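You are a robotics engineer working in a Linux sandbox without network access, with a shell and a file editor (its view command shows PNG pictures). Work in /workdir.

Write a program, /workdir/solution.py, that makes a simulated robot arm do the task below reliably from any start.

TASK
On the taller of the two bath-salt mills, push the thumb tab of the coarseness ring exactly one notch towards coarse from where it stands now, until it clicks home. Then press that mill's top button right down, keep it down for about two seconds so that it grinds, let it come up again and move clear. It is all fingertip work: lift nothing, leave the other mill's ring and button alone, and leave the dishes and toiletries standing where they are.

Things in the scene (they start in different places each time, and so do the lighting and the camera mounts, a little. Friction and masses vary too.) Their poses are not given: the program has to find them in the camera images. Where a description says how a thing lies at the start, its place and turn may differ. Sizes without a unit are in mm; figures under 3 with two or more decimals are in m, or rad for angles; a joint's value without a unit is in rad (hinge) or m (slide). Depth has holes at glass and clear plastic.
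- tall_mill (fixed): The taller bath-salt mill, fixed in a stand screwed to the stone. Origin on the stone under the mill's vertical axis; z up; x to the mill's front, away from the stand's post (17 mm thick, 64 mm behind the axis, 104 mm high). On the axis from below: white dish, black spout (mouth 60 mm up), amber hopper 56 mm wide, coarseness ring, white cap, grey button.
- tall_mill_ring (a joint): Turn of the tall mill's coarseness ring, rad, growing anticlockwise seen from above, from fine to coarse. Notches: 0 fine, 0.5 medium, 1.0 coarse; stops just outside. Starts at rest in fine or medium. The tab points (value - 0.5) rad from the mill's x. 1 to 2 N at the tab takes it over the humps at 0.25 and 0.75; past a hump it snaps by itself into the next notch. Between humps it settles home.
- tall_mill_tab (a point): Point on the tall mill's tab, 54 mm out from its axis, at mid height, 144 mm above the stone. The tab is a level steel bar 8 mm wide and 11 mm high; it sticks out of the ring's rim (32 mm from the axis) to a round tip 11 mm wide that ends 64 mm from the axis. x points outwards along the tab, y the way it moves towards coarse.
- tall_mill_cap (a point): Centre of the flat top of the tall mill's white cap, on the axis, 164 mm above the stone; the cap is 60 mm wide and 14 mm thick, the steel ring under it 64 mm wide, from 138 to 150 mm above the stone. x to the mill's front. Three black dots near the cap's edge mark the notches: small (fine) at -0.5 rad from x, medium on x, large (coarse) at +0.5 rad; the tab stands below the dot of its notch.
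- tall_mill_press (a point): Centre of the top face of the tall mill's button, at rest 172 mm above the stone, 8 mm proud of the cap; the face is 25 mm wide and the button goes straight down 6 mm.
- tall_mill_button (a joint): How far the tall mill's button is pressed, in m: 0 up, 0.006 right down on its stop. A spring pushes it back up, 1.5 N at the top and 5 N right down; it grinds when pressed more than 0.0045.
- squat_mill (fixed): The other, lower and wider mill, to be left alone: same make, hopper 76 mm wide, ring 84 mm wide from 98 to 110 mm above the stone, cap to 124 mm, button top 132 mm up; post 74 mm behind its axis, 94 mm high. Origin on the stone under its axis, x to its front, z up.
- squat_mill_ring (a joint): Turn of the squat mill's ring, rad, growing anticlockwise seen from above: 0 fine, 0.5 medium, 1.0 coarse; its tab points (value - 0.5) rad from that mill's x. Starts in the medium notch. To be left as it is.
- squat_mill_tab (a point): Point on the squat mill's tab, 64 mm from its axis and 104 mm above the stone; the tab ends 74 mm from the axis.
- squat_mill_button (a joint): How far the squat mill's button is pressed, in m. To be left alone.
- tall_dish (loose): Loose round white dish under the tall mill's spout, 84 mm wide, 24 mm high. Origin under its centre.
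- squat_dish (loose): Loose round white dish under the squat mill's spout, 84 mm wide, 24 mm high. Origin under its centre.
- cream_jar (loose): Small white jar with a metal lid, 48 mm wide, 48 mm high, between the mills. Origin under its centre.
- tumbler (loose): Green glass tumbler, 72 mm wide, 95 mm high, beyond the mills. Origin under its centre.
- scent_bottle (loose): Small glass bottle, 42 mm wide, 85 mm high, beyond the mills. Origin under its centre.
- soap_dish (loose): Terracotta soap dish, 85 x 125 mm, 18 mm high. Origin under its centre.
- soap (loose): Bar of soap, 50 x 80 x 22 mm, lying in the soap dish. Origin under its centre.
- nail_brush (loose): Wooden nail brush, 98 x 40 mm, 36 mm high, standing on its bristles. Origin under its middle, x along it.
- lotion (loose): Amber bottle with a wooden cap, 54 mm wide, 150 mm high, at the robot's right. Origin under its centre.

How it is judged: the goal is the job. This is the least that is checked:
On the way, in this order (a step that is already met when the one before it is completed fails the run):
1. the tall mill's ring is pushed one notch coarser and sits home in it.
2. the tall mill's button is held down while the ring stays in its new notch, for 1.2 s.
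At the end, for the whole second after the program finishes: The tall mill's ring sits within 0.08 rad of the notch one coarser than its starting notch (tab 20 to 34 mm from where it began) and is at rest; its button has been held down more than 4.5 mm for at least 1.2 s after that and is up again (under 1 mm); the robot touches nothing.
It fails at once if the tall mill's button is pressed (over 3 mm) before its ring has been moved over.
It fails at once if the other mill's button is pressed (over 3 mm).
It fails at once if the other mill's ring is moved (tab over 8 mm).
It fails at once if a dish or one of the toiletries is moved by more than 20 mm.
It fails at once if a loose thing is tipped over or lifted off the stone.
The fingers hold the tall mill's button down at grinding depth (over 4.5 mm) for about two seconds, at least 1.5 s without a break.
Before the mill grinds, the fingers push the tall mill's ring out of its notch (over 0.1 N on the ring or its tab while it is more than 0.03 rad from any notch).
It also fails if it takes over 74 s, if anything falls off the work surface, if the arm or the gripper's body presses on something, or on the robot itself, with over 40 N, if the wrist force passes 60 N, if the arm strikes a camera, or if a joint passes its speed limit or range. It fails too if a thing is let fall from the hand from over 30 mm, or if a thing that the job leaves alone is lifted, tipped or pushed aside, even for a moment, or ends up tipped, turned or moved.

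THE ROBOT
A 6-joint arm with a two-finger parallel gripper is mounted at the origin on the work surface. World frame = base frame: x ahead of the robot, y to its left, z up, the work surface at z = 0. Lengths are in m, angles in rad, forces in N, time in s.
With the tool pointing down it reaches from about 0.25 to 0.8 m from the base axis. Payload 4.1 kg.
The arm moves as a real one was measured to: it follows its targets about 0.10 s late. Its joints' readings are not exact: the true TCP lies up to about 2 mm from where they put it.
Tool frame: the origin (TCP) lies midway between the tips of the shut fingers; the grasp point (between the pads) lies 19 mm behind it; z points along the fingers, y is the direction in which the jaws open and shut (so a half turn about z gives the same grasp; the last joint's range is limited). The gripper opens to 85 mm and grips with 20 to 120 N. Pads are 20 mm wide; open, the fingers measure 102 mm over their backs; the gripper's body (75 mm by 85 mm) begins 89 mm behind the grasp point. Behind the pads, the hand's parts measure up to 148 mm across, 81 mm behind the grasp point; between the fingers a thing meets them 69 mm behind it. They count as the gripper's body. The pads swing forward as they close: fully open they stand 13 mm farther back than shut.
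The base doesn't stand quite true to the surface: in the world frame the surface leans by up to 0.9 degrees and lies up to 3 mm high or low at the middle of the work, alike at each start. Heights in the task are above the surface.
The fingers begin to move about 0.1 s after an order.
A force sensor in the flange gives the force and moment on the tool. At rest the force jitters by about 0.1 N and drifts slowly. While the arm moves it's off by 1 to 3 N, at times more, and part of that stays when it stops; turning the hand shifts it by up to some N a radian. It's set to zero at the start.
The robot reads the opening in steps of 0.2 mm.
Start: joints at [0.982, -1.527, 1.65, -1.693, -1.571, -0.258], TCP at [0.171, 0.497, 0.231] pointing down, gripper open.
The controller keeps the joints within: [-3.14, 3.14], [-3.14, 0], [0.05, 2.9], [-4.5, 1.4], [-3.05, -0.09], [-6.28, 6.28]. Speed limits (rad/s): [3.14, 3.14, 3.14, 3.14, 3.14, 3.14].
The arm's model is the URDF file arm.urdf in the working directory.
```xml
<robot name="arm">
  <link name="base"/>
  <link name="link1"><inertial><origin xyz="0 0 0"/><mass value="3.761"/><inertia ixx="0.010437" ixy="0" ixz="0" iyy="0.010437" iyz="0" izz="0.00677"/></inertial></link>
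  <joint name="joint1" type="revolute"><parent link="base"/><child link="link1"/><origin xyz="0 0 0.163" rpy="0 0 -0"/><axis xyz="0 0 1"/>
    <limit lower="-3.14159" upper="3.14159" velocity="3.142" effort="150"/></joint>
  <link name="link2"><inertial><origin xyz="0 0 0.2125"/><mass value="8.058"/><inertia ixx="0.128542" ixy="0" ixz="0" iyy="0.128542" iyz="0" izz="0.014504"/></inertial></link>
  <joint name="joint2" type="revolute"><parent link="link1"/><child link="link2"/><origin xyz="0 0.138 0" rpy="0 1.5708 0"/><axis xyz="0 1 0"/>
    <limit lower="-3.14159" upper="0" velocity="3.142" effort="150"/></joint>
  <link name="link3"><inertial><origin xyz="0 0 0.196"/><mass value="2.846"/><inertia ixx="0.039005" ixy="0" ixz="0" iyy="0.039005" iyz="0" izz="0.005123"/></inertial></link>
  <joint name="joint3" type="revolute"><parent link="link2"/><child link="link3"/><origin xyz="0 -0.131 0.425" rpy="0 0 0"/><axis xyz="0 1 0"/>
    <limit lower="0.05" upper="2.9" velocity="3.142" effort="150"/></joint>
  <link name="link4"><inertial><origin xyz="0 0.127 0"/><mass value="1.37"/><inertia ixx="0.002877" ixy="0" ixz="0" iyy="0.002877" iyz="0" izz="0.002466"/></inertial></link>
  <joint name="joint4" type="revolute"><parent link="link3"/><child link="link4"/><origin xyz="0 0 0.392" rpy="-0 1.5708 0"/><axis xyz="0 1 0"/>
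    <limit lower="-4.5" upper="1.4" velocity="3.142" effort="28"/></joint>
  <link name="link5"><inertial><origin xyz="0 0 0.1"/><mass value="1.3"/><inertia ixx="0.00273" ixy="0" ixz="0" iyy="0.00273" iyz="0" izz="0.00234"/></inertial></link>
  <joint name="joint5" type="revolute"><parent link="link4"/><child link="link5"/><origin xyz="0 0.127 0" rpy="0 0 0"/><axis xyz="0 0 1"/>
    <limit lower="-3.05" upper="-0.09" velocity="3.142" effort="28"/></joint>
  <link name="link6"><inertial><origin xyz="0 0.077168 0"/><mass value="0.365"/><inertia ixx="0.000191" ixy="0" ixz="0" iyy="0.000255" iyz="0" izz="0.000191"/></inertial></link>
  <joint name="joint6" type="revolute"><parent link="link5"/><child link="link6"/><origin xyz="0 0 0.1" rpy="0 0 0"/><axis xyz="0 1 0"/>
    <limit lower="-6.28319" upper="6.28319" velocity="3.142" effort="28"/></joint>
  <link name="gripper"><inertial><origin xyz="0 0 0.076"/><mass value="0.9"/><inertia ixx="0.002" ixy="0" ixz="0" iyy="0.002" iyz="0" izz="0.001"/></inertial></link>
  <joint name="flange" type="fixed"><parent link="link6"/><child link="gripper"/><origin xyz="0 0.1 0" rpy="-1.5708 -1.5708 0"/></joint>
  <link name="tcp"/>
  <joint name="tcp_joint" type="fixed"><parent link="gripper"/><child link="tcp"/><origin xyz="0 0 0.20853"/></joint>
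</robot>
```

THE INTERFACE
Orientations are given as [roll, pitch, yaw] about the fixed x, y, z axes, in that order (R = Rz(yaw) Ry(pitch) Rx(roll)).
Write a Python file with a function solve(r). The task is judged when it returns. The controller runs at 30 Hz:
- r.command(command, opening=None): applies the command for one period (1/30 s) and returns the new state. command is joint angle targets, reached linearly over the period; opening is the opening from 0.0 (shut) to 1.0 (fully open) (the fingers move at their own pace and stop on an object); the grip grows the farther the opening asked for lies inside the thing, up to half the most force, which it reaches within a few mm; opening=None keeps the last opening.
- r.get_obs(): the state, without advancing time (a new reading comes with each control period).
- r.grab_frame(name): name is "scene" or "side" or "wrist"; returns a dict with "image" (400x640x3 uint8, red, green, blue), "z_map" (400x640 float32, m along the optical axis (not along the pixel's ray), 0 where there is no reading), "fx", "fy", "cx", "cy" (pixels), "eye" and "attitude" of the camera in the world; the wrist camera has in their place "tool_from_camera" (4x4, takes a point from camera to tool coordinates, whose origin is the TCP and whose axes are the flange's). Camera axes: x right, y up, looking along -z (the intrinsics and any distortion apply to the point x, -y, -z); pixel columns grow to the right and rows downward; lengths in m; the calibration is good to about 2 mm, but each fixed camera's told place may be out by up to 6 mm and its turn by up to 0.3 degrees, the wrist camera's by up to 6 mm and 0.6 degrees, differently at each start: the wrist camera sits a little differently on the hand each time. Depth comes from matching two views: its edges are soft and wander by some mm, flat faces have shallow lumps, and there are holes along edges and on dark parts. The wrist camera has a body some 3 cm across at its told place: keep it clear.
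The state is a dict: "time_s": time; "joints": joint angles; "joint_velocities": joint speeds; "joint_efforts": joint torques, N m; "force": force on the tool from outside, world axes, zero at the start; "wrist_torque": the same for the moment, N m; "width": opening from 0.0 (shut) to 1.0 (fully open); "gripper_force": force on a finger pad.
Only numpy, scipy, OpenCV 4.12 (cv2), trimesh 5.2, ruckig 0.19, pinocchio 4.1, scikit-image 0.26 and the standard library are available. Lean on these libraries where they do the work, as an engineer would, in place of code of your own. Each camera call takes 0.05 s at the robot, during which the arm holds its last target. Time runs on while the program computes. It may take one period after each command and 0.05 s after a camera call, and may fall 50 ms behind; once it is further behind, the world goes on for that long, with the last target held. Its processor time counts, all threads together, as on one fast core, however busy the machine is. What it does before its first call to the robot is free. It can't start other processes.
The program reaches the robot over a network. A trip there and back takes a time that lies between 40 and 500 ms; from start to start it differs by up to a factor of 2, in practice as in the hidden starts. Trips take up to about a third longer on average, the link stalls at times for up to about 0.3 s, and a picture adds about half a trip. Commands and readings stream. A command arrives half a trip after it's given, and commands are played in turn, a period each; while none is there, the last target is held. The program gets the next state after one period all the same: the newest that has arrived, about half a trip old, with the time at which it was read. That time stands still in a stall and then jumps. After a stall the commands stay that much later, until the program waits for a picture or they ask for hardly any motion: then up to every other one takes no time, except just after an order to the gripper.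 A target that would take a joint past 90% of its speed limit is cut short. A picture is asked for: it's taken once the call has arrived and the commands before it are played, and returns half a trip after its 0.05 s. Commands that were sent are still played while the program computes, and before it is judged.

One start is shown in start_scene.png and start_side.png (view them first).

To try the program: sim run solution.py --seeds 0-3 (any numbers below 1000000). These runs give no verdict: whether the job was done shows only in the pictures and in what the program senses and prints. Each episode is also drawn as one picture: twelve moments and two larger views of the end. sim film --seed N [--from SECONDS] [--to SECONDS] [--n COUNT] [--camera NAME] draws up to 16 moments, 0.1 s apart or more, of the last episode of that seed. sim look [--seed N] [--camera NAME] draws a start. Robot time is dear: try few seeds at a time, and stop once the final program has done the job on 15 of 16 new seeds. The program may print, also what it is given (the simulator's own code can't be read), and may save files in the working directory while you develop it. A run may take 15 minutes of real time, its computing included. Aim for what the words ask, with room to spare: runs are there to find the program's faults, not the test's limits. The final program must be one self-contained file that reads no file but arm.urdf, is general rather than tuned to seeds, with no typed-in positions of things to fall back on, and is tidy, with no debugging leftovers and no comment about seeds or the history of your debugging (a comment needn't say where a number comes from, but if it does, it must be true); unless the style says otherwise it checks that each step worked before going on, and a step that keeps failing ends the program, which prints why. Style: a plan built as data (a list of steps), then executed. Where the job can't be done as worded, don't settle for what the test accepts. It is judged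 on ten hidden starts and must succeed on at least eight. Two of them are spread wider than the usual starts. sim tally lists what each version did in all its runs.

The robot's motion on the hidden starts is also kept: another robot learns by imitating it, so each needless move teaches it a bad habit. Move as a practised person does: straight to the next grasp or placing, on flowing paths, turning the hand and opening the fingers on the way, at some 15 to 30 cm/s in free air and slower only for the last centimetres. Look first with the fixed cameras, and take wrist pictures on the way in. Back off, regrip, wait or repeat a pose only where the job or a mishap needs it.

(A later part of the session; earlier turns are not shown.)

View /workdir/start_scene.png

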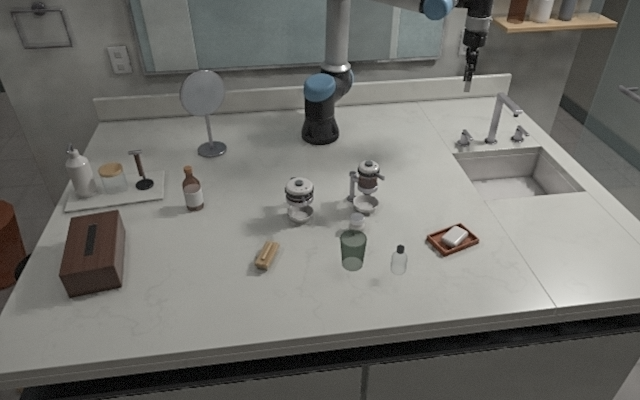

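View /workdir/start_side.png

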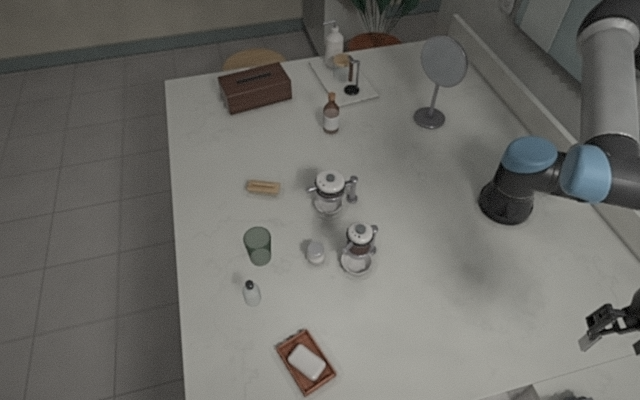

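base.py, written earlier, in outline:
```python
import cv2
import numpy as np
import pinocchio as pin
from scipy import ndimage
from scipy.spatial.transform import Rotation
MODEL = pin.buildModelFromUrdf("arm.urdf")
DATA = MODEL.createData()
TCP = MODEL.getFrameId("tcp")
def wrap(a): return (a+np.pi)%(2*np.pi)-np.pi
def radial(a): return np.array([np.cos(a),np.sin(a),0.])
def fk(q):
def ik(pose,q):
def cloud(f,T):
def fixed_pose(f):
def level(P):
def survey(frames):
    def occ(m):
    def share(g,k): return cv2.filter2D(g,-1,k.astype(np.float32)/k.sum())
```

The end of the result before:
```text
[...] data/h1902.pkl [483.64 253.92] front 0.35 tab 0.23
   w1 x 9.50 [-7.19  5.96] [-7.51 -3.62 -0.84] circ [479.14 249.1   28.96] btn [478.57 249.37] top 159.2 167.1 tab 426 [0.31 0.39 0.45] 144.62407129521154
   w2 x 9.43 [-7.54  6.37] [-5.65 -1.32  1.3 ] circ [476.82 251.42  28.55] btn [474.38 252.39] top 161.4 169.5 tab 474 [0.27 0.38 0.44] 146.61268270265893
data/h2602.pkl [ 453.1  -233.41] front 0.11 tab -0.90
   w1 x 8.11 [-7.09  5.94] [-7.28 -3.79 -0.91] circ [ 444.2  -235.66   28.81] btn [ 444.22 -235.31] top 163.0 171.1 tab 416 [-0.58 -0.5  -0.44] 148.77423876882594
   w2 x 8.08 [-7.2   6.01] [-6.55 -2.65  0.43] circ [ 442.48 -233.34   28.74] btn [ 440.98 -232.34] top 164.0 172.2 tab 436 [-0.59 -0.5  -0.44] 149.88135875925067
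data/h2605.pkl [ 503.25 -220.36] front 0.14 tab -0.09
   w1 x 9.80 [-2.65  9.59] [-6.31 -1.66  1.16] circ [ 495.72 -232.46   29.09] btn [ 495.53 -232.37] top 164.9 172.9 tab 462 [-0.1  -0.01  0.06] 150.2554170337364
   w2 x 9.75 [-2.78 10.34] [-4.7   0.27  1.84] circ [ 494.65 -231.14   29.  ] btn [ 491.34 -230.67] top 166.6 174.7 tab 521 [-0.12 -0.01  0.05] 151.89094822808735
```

```bash
cd /workdir; cat > t2.py <<'E'
from base import *
import pickle,glob
np.set_printoptions(precision=1,suppress=True,linewidth=220)
for p in sorted(glob.glob('data/h*.pkl')):
    d=pickle.load(open(p,'rb'))
    for n,o in(('w1','o1'),('w2','o2')):
        f=d[n];E=f['tool_from_camera'][:3,3];P=cloud(f,f['tool_from_camera'])
        F=P[(abs(P[:,0]-.01)<.012)&(abs(P[:,1])<.022)&(P[:,2]>-.035)&(P[:,2]<.012)]
        S=F[(F[:,2]>-.028)&(F[:,2]<-.012)]
        x=np.median(S[:,0]);S=S[abs(S[:,0]-x)<.002];y=np.percentile(S[:,1],[2,98])
        G=F[(abs(F[:,1]-y.mean())<.005)]
        zz=E[2]+(x-E[0])*(G[:,2]-E[2])/(G[:,0]-E[0])
        e=np.sort(zz)[-10]
        prof=[np.median(G[(zz>e-k*.0015-.0015)&(zz<=e-k*.0015+1e-9),2]-zz[(zz>e-k*.0015-.0015)&(zz<=e-k*.0015+1e-9)])*1e3 for k in range(12)]
        print(p,n,'x %.2f'%(x*1e3),'edge %.1f'%(e*1e3),np.array(prof))
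E
python t2.py
```

```text
data/h1897.pkl w1 x 11.05 edge 0.6 [ 1.9 -0.3 -0.2 -0.2 -0.2 -0.4 -0.4 -0.4  0.2 -0.1  0.2  0.2]
data/h1897.pkl w2 x 11.08 edge 2.0 [ 4.6  0.7 -0.6 -0.7 -0.9 -0.7 -0.7 -0.7 -0.6 -0.7 -0.6 -0.3]
data/h1899.pkl w1 x 13.96 edge -2.8 [ 8.4  2.1  0.7  0.6  0.1  0.1  0.4 -0.2 -0.2 -0.2  0.1 -0.1]
data/h1899.pkl w2 x 13.94 edge 0.5 [ 6.8  2.4  0.5 -0.  -0.5 -0.3 -0.4 -0.4 -0.2 -0.1  0.1 -0. ]
data/h1901.pkl w1 x 9.57 edge -7.9 [ 1.3 -0.5 -0.5 -0.8 -0.7 -0.7 -0.5 -0.5 -0.3 -0.1 -0.1 -0.1]
data/h1901.pkl w2 x 9.37 edge -4.5 [ 8.5  3.8  1.1  0.1 -0.1  0.1 -0.1  0.1 -0.3 -0.4 -0.4 -0.7]
data/h1902.pkl w1 x 9.50 edge -4.9 [ 4.   0.5 -0.9 -0.6 -0.5 -0.1 -0.5 -0.1 -0.1  0.1  0.2 -0.1]
data/h1902.pkl w2 x 9.43 edge -3.3 [ 6.8  1.5  0.4 -0.  -0.2  0.  -0.1  0.1  0.  -0.1 -0.4 -0.1]
data/h2602.pkl w1 x 8.20 edge -6.6 [ 3.8  0.6  0.6  0.5  0.4  0.   0.1 -0.2 -0.5 -0.3 -0.3 -0.3]
data/h2602.pkl w2 x 8.13 edge -3.6 [ 7.   4.   1.   0.4  0.1  0.2 -0.4 -0.4 -0.3 -0.5 -0.7 -0.4]
data/h2605.pkl w1 x 9.61 edge -3.8 [ 0.6 -1.6 -1.6 -1.6 -1.5 -1.  -1.1 -0.9 -0.4  0.  -0.1 -0. ]
data/h2605.pkl w2 x 9.61 edge -2.3 [ 2.8 -0.8 -1.3 -1.2 -1.3 -1.1 -1.  -1.2 -0.9 -0.4 -0.1 -0.2]
```

```bash
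cd /workdir; cat > solution.py <<'E'
"""Set the tall bath-salt mill one notch coarser, then grind for two seconds.

The fixed cameras find the mill. A wrist picture on the way in measures it
against the robot's own shut fingertips, which cancels the camera's mounting
error. The tab is pushed by position and the button is pressed by feel.

Poses are [x, y, z, yaw] of the TCP, with the fingers pointing down.
"""
from collections import deque
from dataclasses import dataclass
from typing import Callable, NamedTuple

import cv2
import numpy as np
import pinocchio as pin
import ruckig
from scipy.optimize import least_squares
from scipy.spatial.transform import Rotation

DT = 1 / 30
UP = np.array([0.0, 0.0, 1.0, 0.0])

# The tall mill (m, rad, N).
CAP_HEIGHT = 0.164
BUTTON_PROUD = 0.008
BUTTON_TRAVEL = 0.006
SPRING_FULL = 5.0
TAB_TOP_BELOW_CAP = 0.0145
KNOB_CENTRE = 0.0585        # from the axis to the centre of the tab's round tip
KNOB_RADIUS = 0.0055
NOTCH = 0.5
NOTCH_TOLERANCE = 0.1       # of the tab's direction as the wrist camera reads it

# The hand's part in the job.
PAD_HALF_WIDTH = 0.010
LOOK_HEIGHT = 0.200
PUSH_RADIUS = 0.054
PUSH_BELOW_CAP = 0.027
PUSH_RUN_UP = 0.006
PUSH_TURN = 0.43            # well past the hump; the ring snaps home from there
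BUTTON_HOVER = 0.012
HEIGHT_DOUBT = 0.003        # how far the measured height of the button may be off
TOUCH_FORCE = 1.0
STOP_FORCE = SPRING_FULL + 2.0
BUMP_FORCE = 30.0
GRIND_TIME = 2.0
CLEAR_RISE = 0.080

# Speeds (m/s) and the limits that shape every move.
FREE_SPEED = 0.28
NEAR_SPEED = 0.16
PUSH_SPEED = 0.06
PRESS_SPEED = 0.012
CREEP_SPEED = 0.002
ACCELERATION = 0.8
JERK = 6.0
METRES_PER_RAD = 0.2        # a turn of the hand is timed as a move this long


class StepFailed(Exception):
    """A step did not have its intended result."""


def require(condition, reason):
    if not condition:
        raise StepFailed(reason)


def wrap(angle):
    return (angle + np.pi) % (2 * np.pi) - np.pi


def heading(angle):
    return np.array([np.cos(angle), np.sin(angle)])


def transform(matrix, points):
    return points @ matrix[:3, :3].T + matrix[:3, 3]


def polar(points, centre):
    offset = points[:, :2] - centre
    return np.hypot(*offset.T), np.arctan2(offset[:, 1], offset[:, 0])


# --------------------------------------------------------------------- motion

class Leg(NamedTuple):
    """A straight move, begun when `blend` metres of the one before are left."""
    goal: np.ndarray
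    speed: float
    blend: float = 0.0


def progress(length, speed):
    """Distance covered after each period of a smooth rest-to-rest move."""
    move = ruckig.InputParameter(1)
    move.current_position, move.target_position = [0.0], [length]
    move.max_velocity, move.max_acceleration, move.max_jerk = [speed], [ACCELERATION], [JERK]
    trajectory = ruckig.Trajectory(1)
    ruckig.Ruckig(1).calculate(move, trajectory)
    times = np.linspace(0, trajectory.duration, int(trajectory.duration / DT) + 2)
    return np.array([trajectory.at_time(t)[0][0] for t in times[1:]])


def flowing_path(start, legs):
    """One pose per period; the legs overlap in time, which rounds the corners."""
    path, corner, left = start[None].copy(), start, np.zeros(0)
    for leg in legs:
        shift = leg.goal - corner
        shift[3] = wrap(shift[3])
        length = max(np.linalg.norm(shift[:3]), abs(shift[3]) * METRES_PER_RAD, 1e-5)
        covered = progress(length, leg.speed)
        overlap = min(np.count_nonzero(left < leg.blend), len(covered))
        path = np.pad(path, ((0, len(covered) - overlap), (0, 0)), mode="edge")
        path[-len(covered):] += np.outer(covered / length, shift)
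        corner, left = corner + shift, length - covered
    return path[1:]


class Arm:
    """Cartesian control of the arm, with the fingers kept shut."""

    def __init__(self, robot):
        self.model = pin.buildModelFromUrdf("arm.urdf")
        self.data = self.model.createData()
        self.tcp = self.model.getFrameId("tcp")
        self.robot = robot
        self.state = robot.get_obs()
        self.joints = np.array(self.state["joints"], float)
        tool = self.tool()
        self.target = np.r_[tool[:3, 3], np.arctan2(tool[1, 0], tool[0, 0])]
        self.lifts = deque([self.state["force"][2]], maxlen=4)

    def forward(self, joints):
        pin.framesForwardKinematics(self.model, self.data, np.asarray(joints, float))
        return self.data.oMf[self.tcp].homogeneous.copy()

    def inverse(self, pose):
        rotation = Rotation.from_euler("xyz", [np.pi, 0, pose[3]]).as_matrix()
        joints = self.joints
        for _ in range(20):
            tool = self.forward(joints)
            error = np.r_[pose[:3] - tool[:3, 3], pin.log3(rotation @ tool[:3, :3].T)]
            if np.abs(error).max() < 1e-6:
                return joints
            jacobian = pin.computeFrameJacobian(
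                self.model, self.data, joints, self.tcp, pin.LOCAL_WORLD_ALIGNED)
            joints = joints + np.linalg.solve(jacobian, error)
        raise StepFailed(f"{pose[:3].round(3)} is out of reach")

    def tool(self):
        """World-from-tool matrix by the newest reading."""
        return self.forward(self.state["joints"])

    def lift(self):
        """Upward force on the hand, averaged over the last few readings."""
        return np.mean(self.lifts)

    def send(self, pose):
        self.joints = self.inverse(pose)
        self.target = np.array(pose)
        self.state = self.robot.command(self.joints, 0.0)
        self.lifts.append(self.state["force"][2])

    def hold(self, seconds):
        for _ in range(round(seconds / DT)):
            self.send(self.target)

    def glide(self, *legs):
        """Follow the legs; stop if the hand meets a force that the job does not explain."""
        limit = max(BUMP_FORCE, np.linalg.norm(self.state["force"]) + 10.0)
        for pose in flowing_path(self.target, legs):
            self.send(pose)
            require(np.linalg.norm(self.state["force"]) < limit, "the hand ran into something")

    def look(self):
        """Wrist picture, taken once the arm has caught up with its target."""
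        self.hold(0.1)
        frame = self.robot.grab_frame("wrist")
        self.state = self.robot.get_obs()
        miss = np.linalg.norm(self.tool()[:3, 3] - self.target[:3])
        require(miss < 0.005, f"the hand is {miss * 1000:.0f} mm from its target")
        return frame


# ----------------------------------------------------------------- perception

def camera_points(frame):
    """The depth picture as points in the camera's frame."""
    rows, cols = np.nonzero(frame["z_map"] > 0)
    depth = frame["z_map"][rows, cols]
    return np.c_[(cols - frame["cx"]) / frame["fx"] * depth,
                 (frame["cy"] - rows) / frame["fy"] * depth, -depth]


def standing_points(frame):
    """Points within reach that a fixed camera sees, as x, y, height over the stone."""
    rotation = Rotation.from_euler("xyz", frame["attitude"]).as_matrix()
    points = camera_points(frame) @ rotation.T + frame["eye"]
    reach = np.hypot(points[:, 0], points[:, 1])
    points = points[(reach > 0.2) & (reach < 0.9) & (points[:, 0] > 0.1)]
    stone = points[np.abs(points[:, 2]) < 0.035][::5]
    require(len(stone) > 100, "a fixed camera does not see the stone")
    terms = np.c_[stone[:, :2], np.ones(len(stone))]
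    plane = np.array([0.0, 0.0, np.median(stone[:, 2])])
    for tolerance in (0.015, 0.008, 0.005):
        near = np.abs(stone[:, 2] - terms @ plane) < tolerance
        plane = np.linalg.lstsq(terms[near], stone[near, 2], rcond=None)[0]
    points[:, 2] -= points[:, :2] @ plane[:2] + plane[2]
    return points[points[:, 2] > 0.05]


def find_cap(points):
    """Centre of the free-standing disc with the width and height of the tall mill's cap."""
    cell, corner = 0.004, np.array([0.0, -1.0])
    cells = ((points[:, :2] - corner) / cell).astype(int)
    distance = np.hypot(*np.mgrid[-16:17, -16:17]) * cell

    def filled(low, high, inner, outer):
        grid = np.zeros((250, 500), np.float32)
        grid[tuple(cells[(points[:, 2] > low) & (points[:, 2] < high)].T)] = 1
        zone = ((distance >= inner) & (distance < outer)).astype(np.float32)
        return cv2.filter2D(grid, -1, zone / zone.sum())

    score = (filled(CAP_HEIGHT - 0.010, CAP_HEIGHT + 0.016, 0, 0.028)
             - 2 * filled(CAP_HEIGHT - 0.008, 0.3, 0.044, 0.064)
             - 2 * filled(CAP_HEIGHT + 0.026, 0.3, 0, 0.044))
    require(score.max() > 0.45, "the fixed cameras show no cap at the tall mill's height")
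    return corner + cell * (np.array(np.unravel_index(score.argmax(), score.shape)) + 0.5)


def support(angles, directions, spread):
    """How many of the angles lie close to each of the directions."""
    return np.exp(-0.5 * (wrap(angles[:, None] - directions) / spread) ** 2).sum(axis=0)


def commonest(angles, spread):
    directions = np.linspace(-np.pi, np.pi, 180, endpoint=False)
    return directions[support(angles, directions, spread).argmax()]


def survey(frames):
    """Rough axis of the tall mill, the direction of its front and that of its tab."""
    clouds = [standing_points(frame) for frame in frames]
    rough = find_cap(np.vstack(clouds))
    centres, views = [], []
    for points in clouds:
        on_cap = (polar(points, rough)[0] < 0.042) & (np.abs(points[:, 2] - CAP_HEIGHT - 0.005) < 0.011)
        if on_cap.sum() > 30:
            centres.append(np.percentile(points[on_cap, :2], [4, 96], axis=0).mean(axis=0))
            views.append(np.c_[np.column_stack(polar(points, centres[-1])), points[:, 2]])
    require(views, "neither fixed camera has a good view of the cap")
    radius, angle, height = np.vstack(views).T
    on_post = (radius > 0.050) & (radius < 0.078) & (height > 0.06) & (height < 0.112)
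    require(on_post.sum() > 10, "the fixed cameras do not show the mill's post")
    front = wrap(commonest(angle[on_post], 0.12) + np.pi)
    on_tab = (radius > 0.043) & (radius < 0.070) & (height > 0.125) & (height < 0.156)
    notches = front - np.array([NOTCH, 0.0])
    tab = notches[support(angle[on_tab], notches, 0.2).argmax()]
    return np.mean(centres, axis=0), front, tab


def mount_error(frame):
    """Where the wrist camera puts the shut fingertips, less where they really are."""
    mount = frame["tool_from_camera"]
    points = transform(mount, camera_points(frame))
    x, y, z = points.T
    pads = points[(np.abs(x - PAD_HALF_WIDTH) < 0.012) & (np.abs(y) < 0.022) & (z > -0.030) & (z < 0.012)]
    band = pads[(pads[:, 2] > -0.026) & (pads[:, 2] < -0.012)]
    require(len(band) > 50, "the wrist camera does not show the fingertips")
    face_x = np.median(band[:, 0])
    middle_y = np.percentile(band[np.abs(band[:, 0] - face_x) < 0.002, 1], [2, 98]).mean()
    # The pads' edge faces the camera; it ends at the last rays that still land on it.
    face = pads[(np.abs(pads[:, 0] - face_x) < 0.0008) & (np.abs(pads[:, 1] - middle_y) < 0.005)]
    require(len(face) > 50, "the wrist camera does not show the pads' edge")
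    eye = mount[:3, 3]
    along = eye[2] + (face_x - eye[0]) * (face[:, 2] - eye[2]) / (face[:, 0] - eye[0])
    return np.array([face_x - PAD_HALF_WIDTH, middle_y, np.sort(along)[-10]])


@dataclass
class Mill:
    centre: np.ndarray      # x, y of the axis
    cap: float              # z of the cap's top
    tab: float              # direction of the tab
    button: float = np.nan  # z of the button's top


def measure_mill(frame, tool, error, rough):
    """The mill, whose axis is near `rough`, as a wrist picture from above shows it."""
    points = transform(frame["tool_from_camera"], camera_points(frame)) - error
    points = transform(tool, points[points[:, 2] > 0.008])
    points = points[(polar(points, rough)[0] < 0.09) & (points[:, 2] > CAP_HEIGHT - 0.045)]
    radius, z = polar(points, rough)[0], points[:, 2]
    require((radius < 0.025).sum() > 300, "the wrist camera does not show the cap")
    level = np.percentile(z[radius < 0.025], 40)

    top = points[(z > level - 0.005) & (radius < 0.05), :2]
    outline = cv2.convexHull(top.astype(np.float32))[:, 0].astype(float)
    circle = least_squares(lambda c: np.linalg.norm(outline - c[:2], axis=1) - c[2],
                           np.r_[outline.mean(axis=0), 0.03], loss="cauchy", f_scale=0.0007).x
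    require(abs(circle[2] - 0.03) < 0.004, "the cap in the wrist picture has the wrong width")

    radius, angle = polar(points, circle[:2])
    cap = np.median(z[(radius > 0.016) & (radius < 0.023)])
    on_button = radius < 0.009
    button = np.median(z[on_button]) if on_button.sum() > 20 else np.nan
    on_tab = (radius > 0.040) & (radius < 0.062) & (np.abs(z - cap + TAB_TOP_BELOW_CAP) < 0.005)
    require(on_tab.any(), "the wrist camera does not show the tab")
    peak = commonest(angle[on_tab], 0.06)
    off_peak = wrap(angle[on_tab] - peak)
    off_peak = off_peak[np.abs(off_peak) < 0.16]
    require(len(off_peak) > 100, "the wrist camera shows too little of the tab")
    return Mill(circle[:2], cap, peak + np.median(off_peak), button)


# ---------------------------------------------------------------------- steps

def push_pose(mill, travel, z):
    """Pose on the straight stroke that moves the tab, with the pads' edge leading.

    `travel` is -1 where the pads meet the tab and +1 where it has turned by PUSH_TURN.
    """
    middle = mill.tab + PUSH_TURN / 2
    along = travel * KNOB_CENTRE * np.sin(PUSH_TURN / 2) - KNOB_RADIUS - PAD_HALF_WIDTH
    yaw = middle + np.pi / 2
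    return np.r_[mill.centre + PUSH_RADIUS * heading(middle) + along * heading(yaw), z, yaw]


def behind_tab(mill, z):
    pose = push_pose(mill, -1, z)
    pose[:2] -= PUSH_RUN_UP * heading(pose[3])
    return pose


class Job:
    """The steps of the job and what they have found out."""

    def __init__(self, robot):
        self.robot = robot
        self.arm = Arm(robot)
        self.mill = None        # the mill as it stood at the start
        self.front = None       # rough direction of its front
        self.error = None       # mounting error of the wrist camera
        self.no_load = None     # upward force read with the fingers in free air

    def see_mill(self):
        frame = self.arm.look()
        if self.error is None:
            require(self.arm.state["width"] < 0.03, "the fingers are not shut")
            self.error = mount_error(frame)
        return measure_mill(frame, self.arm.tool(), self.error, self.mill.centre)

    def check_ring(self, seen):
        turn = wrap(seen.tab - self.mill.tab)
        require(abs(turn - NOTCH) < NOTCH_TOLERANCE, f"the ring stands {turn:.2f} rad from its start")
        return turn

    def over_button(self, height):
        return np.r_[self.mill.centre, self.mill.cap + BUTTON_PROUD + height, self.arm.target[3]]

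    def load(self):
        return self.arm.lift() - self.no_load

    def find_mill(self, attempt):
        frames = [self.robot.grab_frame(name) for name in ("scene", "side")]
        centre, self.front, tab = survey(frames)
        self.mill = Mill(centre, CAP_HEIGHT, tab)
        return f"axis near {centre.round(3)}"

    def approach_tab(self, attempt):
        if attempt:  # the fingers may hide the tab: look from behind the fine notch
            self.mill.tab = self.front - NOTCH - 0.3 * (attempt - 1)
        self.arm.glide(Leg(behind_tab(self.mill, LOOK_HEIGHT), FREE_SPEED))
        self.mill = self.see_mill()
        return f"axis at {self.mill.centre.round(4)}, tab at {self.mill.tab:.2f} rad"

    def push_tab(self, attempt):
        mill = self.mill
        low = mill.cap - PUSH_BELOW_CAP - 0.002 * attempt
        high = mill.cap + BUTTON_PROUD + BUTTON_HOVER
        if attempt:
            self.arm.glide(Leg(np.r_[self.arm.target[:2], high, self.arm.target[3]], NEAR_SPEED))
            seen = self.see_mill()
            if abs(wrap(seen.tab - mill.tab)) > NOTCH / 2:
                turn = self.check_ring(seen)
                self.arm.glide(Leg(self.over_button(BUTTON_HOVER), NEAR_SPEED))
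                return f"the ring turned {turn:.2f} rad"
        travel = 1 + 0.15 * attempt
        end = push_pose(mill, travel, low)
        self.arm.glide(
            Leg(behind_tab(mill, high), NEAR_SPEED),
            Leg(behind_tab(mill, low), NEAR_SPEED, blend=0.020),
            Leg(end, PUSH_SPEED, blend=0.005),
            Leg(push_pose(mill, travel, high), NEAR_SPEED, blend=0.001),
            Leg(np.r_[mill.centre, high, end[3]], NEAR_SPEED, blend=0.015))
        return f"the ring turned {self.check_ring(self.see_mill()):.2f} rad"

    def press_button(self, attempt):
        arm = self.arm
        arm.hold(0.13)
        self.no_load = arm.lift()
        arm.glide(Leg(self.over_button(0.004), 0.03))
        top = self.over_button(0)[2]
        while self.load() < STOP_FORCE:
            require(arm.target[2] > top - 0.016, "no stop")
            arm.send(arm.target - UP * DT * (0.008 if arm.target[2] > top else 0.002))
        return f"{self.load():.1f} N top {top}"

    def grind(self, attempt):
        self.arm.hold(GRIND_TIME)
        return f"{self.load():.1f} N"

    def move_clear(self, attempt):
        self.arm.glide(Leg(self.over_button(CLEAR_RISE), NEAR_SPEED))
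        seen = self.see_mill()
        turn = self.check_ring(seen)
        proud = seen.button - seen.cap
        require(proud > BUTTON_PROUD - 0.002, "the button has not come up")
        return f"the ring is {turn:.2f} rad on, the button {proud * 1000:.1f} mm proud"


class Step(NamedTuple):
    name: str
    run: Callable   # does the step and checks it; raises StepFailed
    tries: int


PLAN = [
    Step("find the tall mill", Job.find_mill, 3),
    Step("come in behind its tab", Job.approach_tab, 3),
    Step("push the tab one notch coarser", Job.push_tab, 3),
    Step("press the button right down", Job.press_button, 2),
    Step("hold it down to grind", Job.grind, 2),
    Step("let it up and move clear", Job.move_clear, 2),
]


def run_step(job, step):
    for attempt in range(step.tries):
        try:
            print(f"{step.name}: {step.run(job, attempt)}")
            return True
        except StepFailed as reason:
            print(f"{step.name}: try {attempt + 1} of {step.tries} failed, {reason}")
    return False


def solve(r):
    job = Job(r)
    for step in PLAN:
        if not run_step(job, step):
            print(f"Stopping: could not {step.name}.")
            return
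    print("Done.")
E
cat > t3.py <<'E'
from solution import *
import base,pickle,glob
np.set_printoptions(precision=1,suppress=True,linewidth=220)
for p in sorted(glob.glob('data/[ch]*.pkl')):
    d=pickle.load(open(p,'rb'));c,fr,tab=survey([d['scene'],d['side']]);print(p,c*1e3,'%.2f %.2f'%(fr,tab))
    if 'w1' in d:
        e=mount_error(d['w1'])
        for n,o in(('w1','o1'),('w2','o2')):
            m=measure_mill(d[n],base.fk(d[o]['joints']),e,c);print('   ',mount_error(d[n])*1e3,m.centre*1e3,'%.1f %.1f %.3f'%(m.cap*1e3,m.button*1e3,m.tab))
P=transform(d['w1']['tool_from_camera'],camera_points(d['w1']))-e
for z in np.arange(0,-.07,-.005):
    S=P[(abs(P[:,2]-z)<.0025)&(abs(P[:,0])<.025)];print('%.0f'%(z*1e3),np.percentile(S[:,1],[1,99])*1e3,np.percentile(S[:,0],[50,95])*1e3)
m=Mill(np.zeros(2),.164,0.);high=.184;low=.137;end=push_pose(m,1,low)
pa=flowing_path(behind_tab(m,.2)+[.01,.01,0,.1],[Leg(behind_tab(m,high),NEAR_SPEED),Leg(behind_tab(m,low),NEAR_SPEED,.02),Leg(end,PUSH_SPEED,.005),Leg(push_pose(m,1,high),NEAR_SPEED,.001),Leg(np.r_[0,0,high,end[3]],NEAR_SPEED,.015)])
print(np.c_[pa[:,:2]@heading(.215),pa[:,:2]@heading(.215+np.pi/2),pa[:,2]][::2]*1e3)
E
python t3.py
```

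```text
data/c0_933.pkl [527.5 101.2] 0.31 0.31
data/c1_941.pkl [ 516.2 -135. ] 0.80 0.80
data/c2_939.pkl [465.7 207.3] 0.45 0.45
data/c3_936.pkl [ 498.9 -245.5] -0.21 -0.71
data/h1897.pkl [ 534.9 -201.8] 0.03 0.03
    [ 1.   0.8 -0.9] [ 531.9 -206.1] 160.0 168.1 -0.044
    [1.1 1.  0.4] [ 531.4 -204.2] 159.6 167.9 -0.036
data/h1899.pkl [549.4 284.7] -0.10 -0.60
    [ 4.   2.2 -4.3] [548.7 285.7] 154.7 162.8 -0.587
    [ 3.9  2.5 -1.1] [547.  287.6] 154.4 162.6 -0.579
data/h1901.pkl [575.6 -71.6] 0.24 -0.26
    [-0.4  2.7 -9.3] [571.8 -78.3] 159.8 167.9 -0.286
    [-0.7  2.6 -8.6] [569.6 -76.2] 159.3 167.5 -0.273
data/h1902.pkl [479.8 253.6] 0.31 0.31
    [-0.5 -0.5 -6.3] [479.  249.1] 156.4 164.4 0.384
    [-0.6 -0.5 -6.1] [476.8 251.5] 156.4 164.5 0.379
data/h2602.pkl [ 452.3 -234.7] 0.07 -0.43
    [-1.8 -0.7 -9.3] [ 444.5 -235.8] 157.5 165.6 -0.498
    [-1.9 -0.6 -6.4] [ 442.6 -233.7] 157.4 165.6 -0.495
data/h2605.pkl [ 501.5 -221.2] 0.07 0.07
    [-0.4  3.2 -3.8] [ 496.  -232.3] 162.7 170.8 -0.007
    [-0.4  3.6 -3.8] [ 495.3 -230.9] 162.5 170.6 -0.006
0 [-9.9 24. ] [ 9.3 10.6]
-5 [-7.1 15.9] [10.3 10.8]
-10 [-11.9  10. ] [10.3 10.8]
-15 [-12.    9.6] [ 9.9 10.4]
-20 [-10.2  20.5] [ 9.9 10.3]
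-25 [-12.3  22.6] [ 9.9 10.3]
-30 [-12.4  17. ] [ 9.8 10.4]
-35 [-22.6  19.4] [ 9.9 10.5]
-40 [-12.6  54.8] [ 9.9 10.5]
-45 [-38.2  32.6] [ 9.3 10.4]
-50 [-33.3  45.5] [ 8.8 10.3]
-55 [-23.1  43.1] [ 7.3 10.3]
-60 [-34.7  52.8] [ 7.1 10.1]
-65 [-47.6  63.6] [ 8.5 10.3]
-70 [-46.3  59.6] [ 8.  11.1]
[[ 65.9 -26.4 200. ]
 [ 65.4 -26.7 199.3]
 [ 63.6 -27.8 196.7]
 [ 60.7 -29.7 191. ]
 [ 57.6 -31.6 182.1]
 [ 55.2 -33.2 171.3]
 [ 54.2 -33.9 160.7]
 [ 54.  -34.  151.4]
 [ 54.  -34.  143.8]
 [ 54.  -33.7 139.1]
 [ 54.  -31.8 137.3]
 [ 54.  -28.3 137. ]
 [ 54.  -24.4 137. ]
 [ 54.  -20.5 137. ]
 [ 54.  -16.5 137. ]
 [ 54.  -12.6 137. ]
 [ 54.   -8.7 137. ]
 [ 54.   -5.2 137. ]
 [ 54.   -3.3 137.3]
 [ 54.   -3.  139.1]
 [ 54.   -3.  143.8]
 [ 54.   -3.  151.4]
 [ 54.   -3.  160.5]
 [ 54.   -3.  169.6]
 [ 53.1  -3.  177.2]
 [ 49.9  -2.8 181.9]
 [ 43.6  -2.4 183.7]
 [ 34.6  -1.9 184. ]
 [ 24.4  -1.4 184. ]
 [ 14.7  -0.8 184. ]
 [  6.8  -0.4 184. ]
 [  2.1  -0.1 184. ]
 [  0.3  -0.  184. ]
 [  0.    0.  184. ]]
```

```bash
cd /workdir; sed -i 's/over_button(0.004), 0.03/over_button(0.008), 0.03/; s/(0.008 if arm.target\[2\] > top else/(0.008 if arm.target[2] > top + 0.002 else/' solution.py
cat > tail.py <<'E'

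import pickle as _pk, os as _os
_solve=solve
class _R:
    def __init__(s,r): s.r=r; s.log=[]; s.fr=[]
    def command(s,q,o=None):
        st=s.r.command(q,o); s.log.append((np.array(q),st)); return st
    def get_obs(s): return s.r.get_obs()
    def grab_frame(s,n):
        f=s.r.grab_frame(n); s.fr.append((n,f,s.r.get_obs(),len(s.log))); return f
def solve(r):
    w=_R(r)
    try: _solve(w)
    finally:
        _pk.dump((w.log,w.fr),open(f'data/r{_os.getpid()}.pkl','wb')); print('log',_os.getpid())
E
cat solution.py tail.py > dev.py; sim run dev.py --seeds 4-7
cat > plot.py <<'E'
import sys,pickle,cv2,numpy as np,base
rows=[]
for i in sys.argv[1:]:
    log,fr=pickle.load(open(f'data/r{i}.pkl','rb'))
    k=fr[2][3];log=log[k:]
    zc=np.array([base.fk(q)[2,3] for q,s in log]);z=np.array([base.fk(s['joints'])[2,3] for q,s in log]);F=np.array([s['force'] for q,s in log]);F=F-F[0]
    im=np.full((330,1500,3),255,'u1');n=len(log);X=np.arange(n)*1500/n
    for f in range(-4,26,2): cv2.line(im,(0,280-f*11),(1500,280-f*11),(225,)*3);cv2.putText(im,str(f),(0,280-f*11),0,.35,(0,0,0))
    for v,c in((F[:,0],(0,0,255)),(F[:,1],(0,160,0)),(F[:,2],(255,0,0)),((zc-.13)*300,(150,)*3),((z-.13)*300,(0,0,0))):
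        cv2.polylines(im,[np.c_[X,280-v*11].astype('i4')],False,c,1,cv2.LINE_AA)
    rows.append(im)
cv2.imwrite('v.png',np.vstack(rows))
E
```

```text
seed 4: ran (16.42 s, 0.12 s of it while the program computed)
  peaks (forces smoothed over 0.04 s; joint_speed as a share of its limit): {'wrist_N': 15.97, 'joint_speed': 0.29}
  printed:
    find the tall mill: axis near [ 0.535 -0.202]
    come in behind its tab: axis at [ 0.5321 -0.2064], tab at -0.04 rad
    push the tab one notch coarser: the ring turned 0.51 rad
    press the button right down: 7.7 N top 0.1680640284689924
    hold it down to grind: 15.6 N
    let it up and move clear: the ring is 0.51 rad on, the button 8.1 mm proud
    Done.
    log 6350
seed 5: ran (14.6 s, 0.12 s of it while the program computed)
  peaks (forces smoothed over 0.04 s; joint_speed as a share of its limit): {'wrist_N': 14.64, 'joint_speed': 0.17}
  printed:
    find the tall mill: axis near [0.549 0.285]
    come in behind its tab: axis at [0.5488 0.2857], tab at -0.59 rad
    push the tab one notch coarser: the ring turned 0.51 rad
    press the button right down: 7.1 N top 0.16276606574906521
    hold it down to grind: 14.1 N
    let it up and move clear: the ring is 0.49 rad on, the button 8.1 mm proud
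    Done.
    log 6356
seed 6: ran (17.22 s, 0.18 s of it while the program computed)
  peaks (forces smoothed over 0.04 s; joint_speed as a share of its limit): {'wrist_N': 18.07, 'joint_speed': 0.24}
  printed:
    find the tall mill: axis near [ 0.576 -0.072]
    come in behind its tab: axis at [ 0.5708 -0.0774], tab at -0.28 rad
    push the tab one notch coarser: the ring turned 0.50 rad
    press the button right down: 7.5 N top 0.16724145985294964
    hold it down to grind: 17.2 N
    let it up and move clear: the ring is 0.51 rad on, the button 8.2 mm proud
    Done.
    log 6357
seed 7: ran (14.47 s, 0.12 s of it while the program computed)
  peaks (forces smoothed over 0.04 s; joint_speed as a share of its limit): {'wrist_N': 15.98, 'joint_speed': 0.34}
  printed:
    find the tall mill: axis near [0.48  0.254]
    come in behind its tab: axis at [0.4792 0.2491], tab at 0.39 rad
    push the tab one notch coarser: the ring turned 0.52 rad
    press the button right down: 7.1 N top 0.16307899125118705
    hold it down to grind: 14.9 N
    let it up and move clear: the ring is 0.50 rad on, the button 8.1 mm proud
    Done.
    log 6354
seed 4 drawn, picture: /workdir/pics/film_14_4.png
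seed 5 drawn, picture: /workdir/pics/film_14_5.png
seed 6 drawn, picture: /workdir/pics/film_14_6.png
seed 7 drawn, picture: /workdir/pics/film_14_7.png
4 run
```

```bash
cd /workdir; python plot.py 6350 6356 6357 6354; python - <<'E'
import pickle,base,numpy as np
for i,top in((6350,168.06),(6356,162.77),(6357,167.24),(6354,163.08)):
    log,fr=pickle.load(open(f'data/r{i}.pkl','rb'));k=fr[3][3];L=log[k:]
    z=np.array([base.fk(s['joints'])[2,3] for q,s in L])*1e3-top;zc=np.array([base.fk(q)[2,3] for q,s in L])*1e3-top;F=np.array([s['force'][2] for q,s in L]);F-=F[:4].mean()
    n=F.argmax()
    print(i,' '.join('%.1f/%.1f:%.1f'%(a,c,b) for a,b,c in list(zip(zc,F,z))[:n+10:4]),'\n')
E
```

View /workdir/v.png

View /workdir/pics/film_14_6.png

```text
6350 12.0/12.0:0.1 12.0/12.0:0.2 9.6/12.0:0.2 8.0/12.0:0.2 6.9/12.0:0.2 5.9/9.4:0.3 4.8/7.7:0.7 3.7/7.0:0.8 2.7/5.9:0.9 1.8/4.9:1.0 1.5/3.9:2.6 1.3/2.8:3.3 1.0/2.0:3.8 0.7/1.7:4.0 0.5/1.4:3.7 0.2/1.3:4.2 -0.1/1.0:4.5 -0.3/0.7:4.2 -0.6/0.4:4.5 -0.9/0.1:4.8 -1.1/-0.1:5.0 -1.4/-0.4:5.0 -1.7/-0.4:5.0 -1.9/-0.8:5.1 -2.2/-1.2:5.5 -2.5/-1.3:5.6 -2.7/-1.7:5.7 -3.0/-1.8:7.4 -3.1/-1.9:10.1 -3.1/-2.0:12.5 -3.1/-2.1:15.8 -3.1/-2.0:15.7 -3.1/-2.1:15.8 -3.1/-2.0:15.6 -3.1/-2.1:15.7 -3.1/-2.0:15.8 -3.1/-2.1:15.6 -3.1/-2.1:15.7 

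6356 12.0/12.0:0.0 12.0/12.0:0.0 9.6/12.0:-0.3 8.0/12.0:-0.2 6.9/11.0:0.2 5.9/8.9:-0.0 4.8/7.6:0.2 3.7/6.5:-0.0 2.7/5.4:2.0 1.8/4.7:1.9 1.5/3.6:2.9 1.3/3.1:3.0 1.0/2.1:3.5 0.7/1.9:3.1 0.5/1.4:4.2 0.2/1.2:4.3 -0.1/0.9:4.1 -0.3/0.7:4.4 -0.6/0.4:4.7 -0.9/0.2:5.0 -1.1/0.1:4.9 -1.4/-0.4:5.3 -1.7/-0.5:5.8 -1.9/-0.7:8.2 -1.9/-0.7:10.5 -1.9/-0.8:12.3 -1.9/-0.8:14.0 -1.9/-0.9:13.9 -1.9/-0.9:13.8 -1.9/-0.8:13.8 -1.9/-0.8:13.9 -1.9/-0.8:13.9 -1.9/-0.9:13.9 -1.9/-0.8:13.7 -1.9/-0.9:13.9 -1.9/-0.8:13.9 -1.9/-0.8:13.8 -1.9/-0.8:14.1 -1.9/-0.9:13.9 0.3/-0.8:13.8 

6357 12.0/12.0:0.1 12.0/12.0:0.2 9.6/12.0:0.1 8.0/12.0:-0.0 6.9/12.0:0.0 5.9/11.6:0.5 4.8/8.7:-0.0 3.7/7.7:0.3 2.7/6.8:0.0 1.8/5.9:0.1 1.5/4.5:0.1 1.3/3.5:2.2 1.0/2.6:2.0 0.7/1.9:2.6 0.5/1.6:2.9 0.2/1.4:2.9 -0.1/1.2:3.2 -0.3/0.9:3.7 -0.6/0.7:3.7 -0.9/0.4:3.8 -1.1/0.2:3.9 -1.4/-0.0:4.1 -1.7/-0.4:4.5 -1.9/-0.7:4.5 -2.2/-1.0:4.6 -2.5/-1.2:4.9 -2.7/-1.4:4.9 -3.0/-1.5:5.0 -3.3/-1.9:5.4 -3.5/-2.0:8.7 -3.5/-2.1:10.5 -3.5/-2.2:13.4 -3.5/-2.2:15.1 -3.5/-2.3:16.7 -3.5/-2.3:17.0 -3.5/-2.3:17.3 -3.5/-2.3:17.1 -3.5/-2.3:17.0 -3.5/-2.3:17.0 -3.5/-2.3:17.0 -3.5/-2.3:17.2 -3.5/-2.3:17.3 -3.5/-2.3:17.1 -3.5/-2.3:16.9 -3.5/-2.3:17.1 -1.3/-2.3:17.0 12.3/-2.3:17.3 

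6354 12.0/12.0:0.2 12.0/12.0:0.2 9.6/12.0:0.2 8.0/12.0:0.3 6.9/11.5:0.6 5.9/9.5:0.2 4.8/8.0:0.5 3.7/6.8:0.4 2.7/5.4:0.1 1.8/4.8:1.8 1.5/3.6:2.5 1.3/2.4:3.4 1.0/2.0:3.4 0.7/1.7:3.2 0.5/1.5:3.5 0.2/1.2:3.6 -0.1/1.0:4.0 -0.3/0.7:4.0 -0.6/0.4:3.8 -0.9/0.2:4.4 -1.1/-0.1:4.4 -1.4/-0.3:4.4 -1.7/-0.7:4.5 -1.9/-0.9:6.1 -2.1/-1.0:8.8 -2.1/-1.1:11.4 -2.1/-1.1:14.0 -2.1/-1.2:14.9 -2.1/-1.2:15.0 -2.1/-1.2:14.9 -2.1/-1.2:14.9 -2.1/-1.2:15.0 -2.1/-1.2:14.9 -2.1/-1.2:15.0 -2.1/-1.2:14.7 -2.1/-1.2:15.1 -2.1/-1.2:15.0 -2.1/-1.1:14.9 -2.1/-1.1:14.9
```

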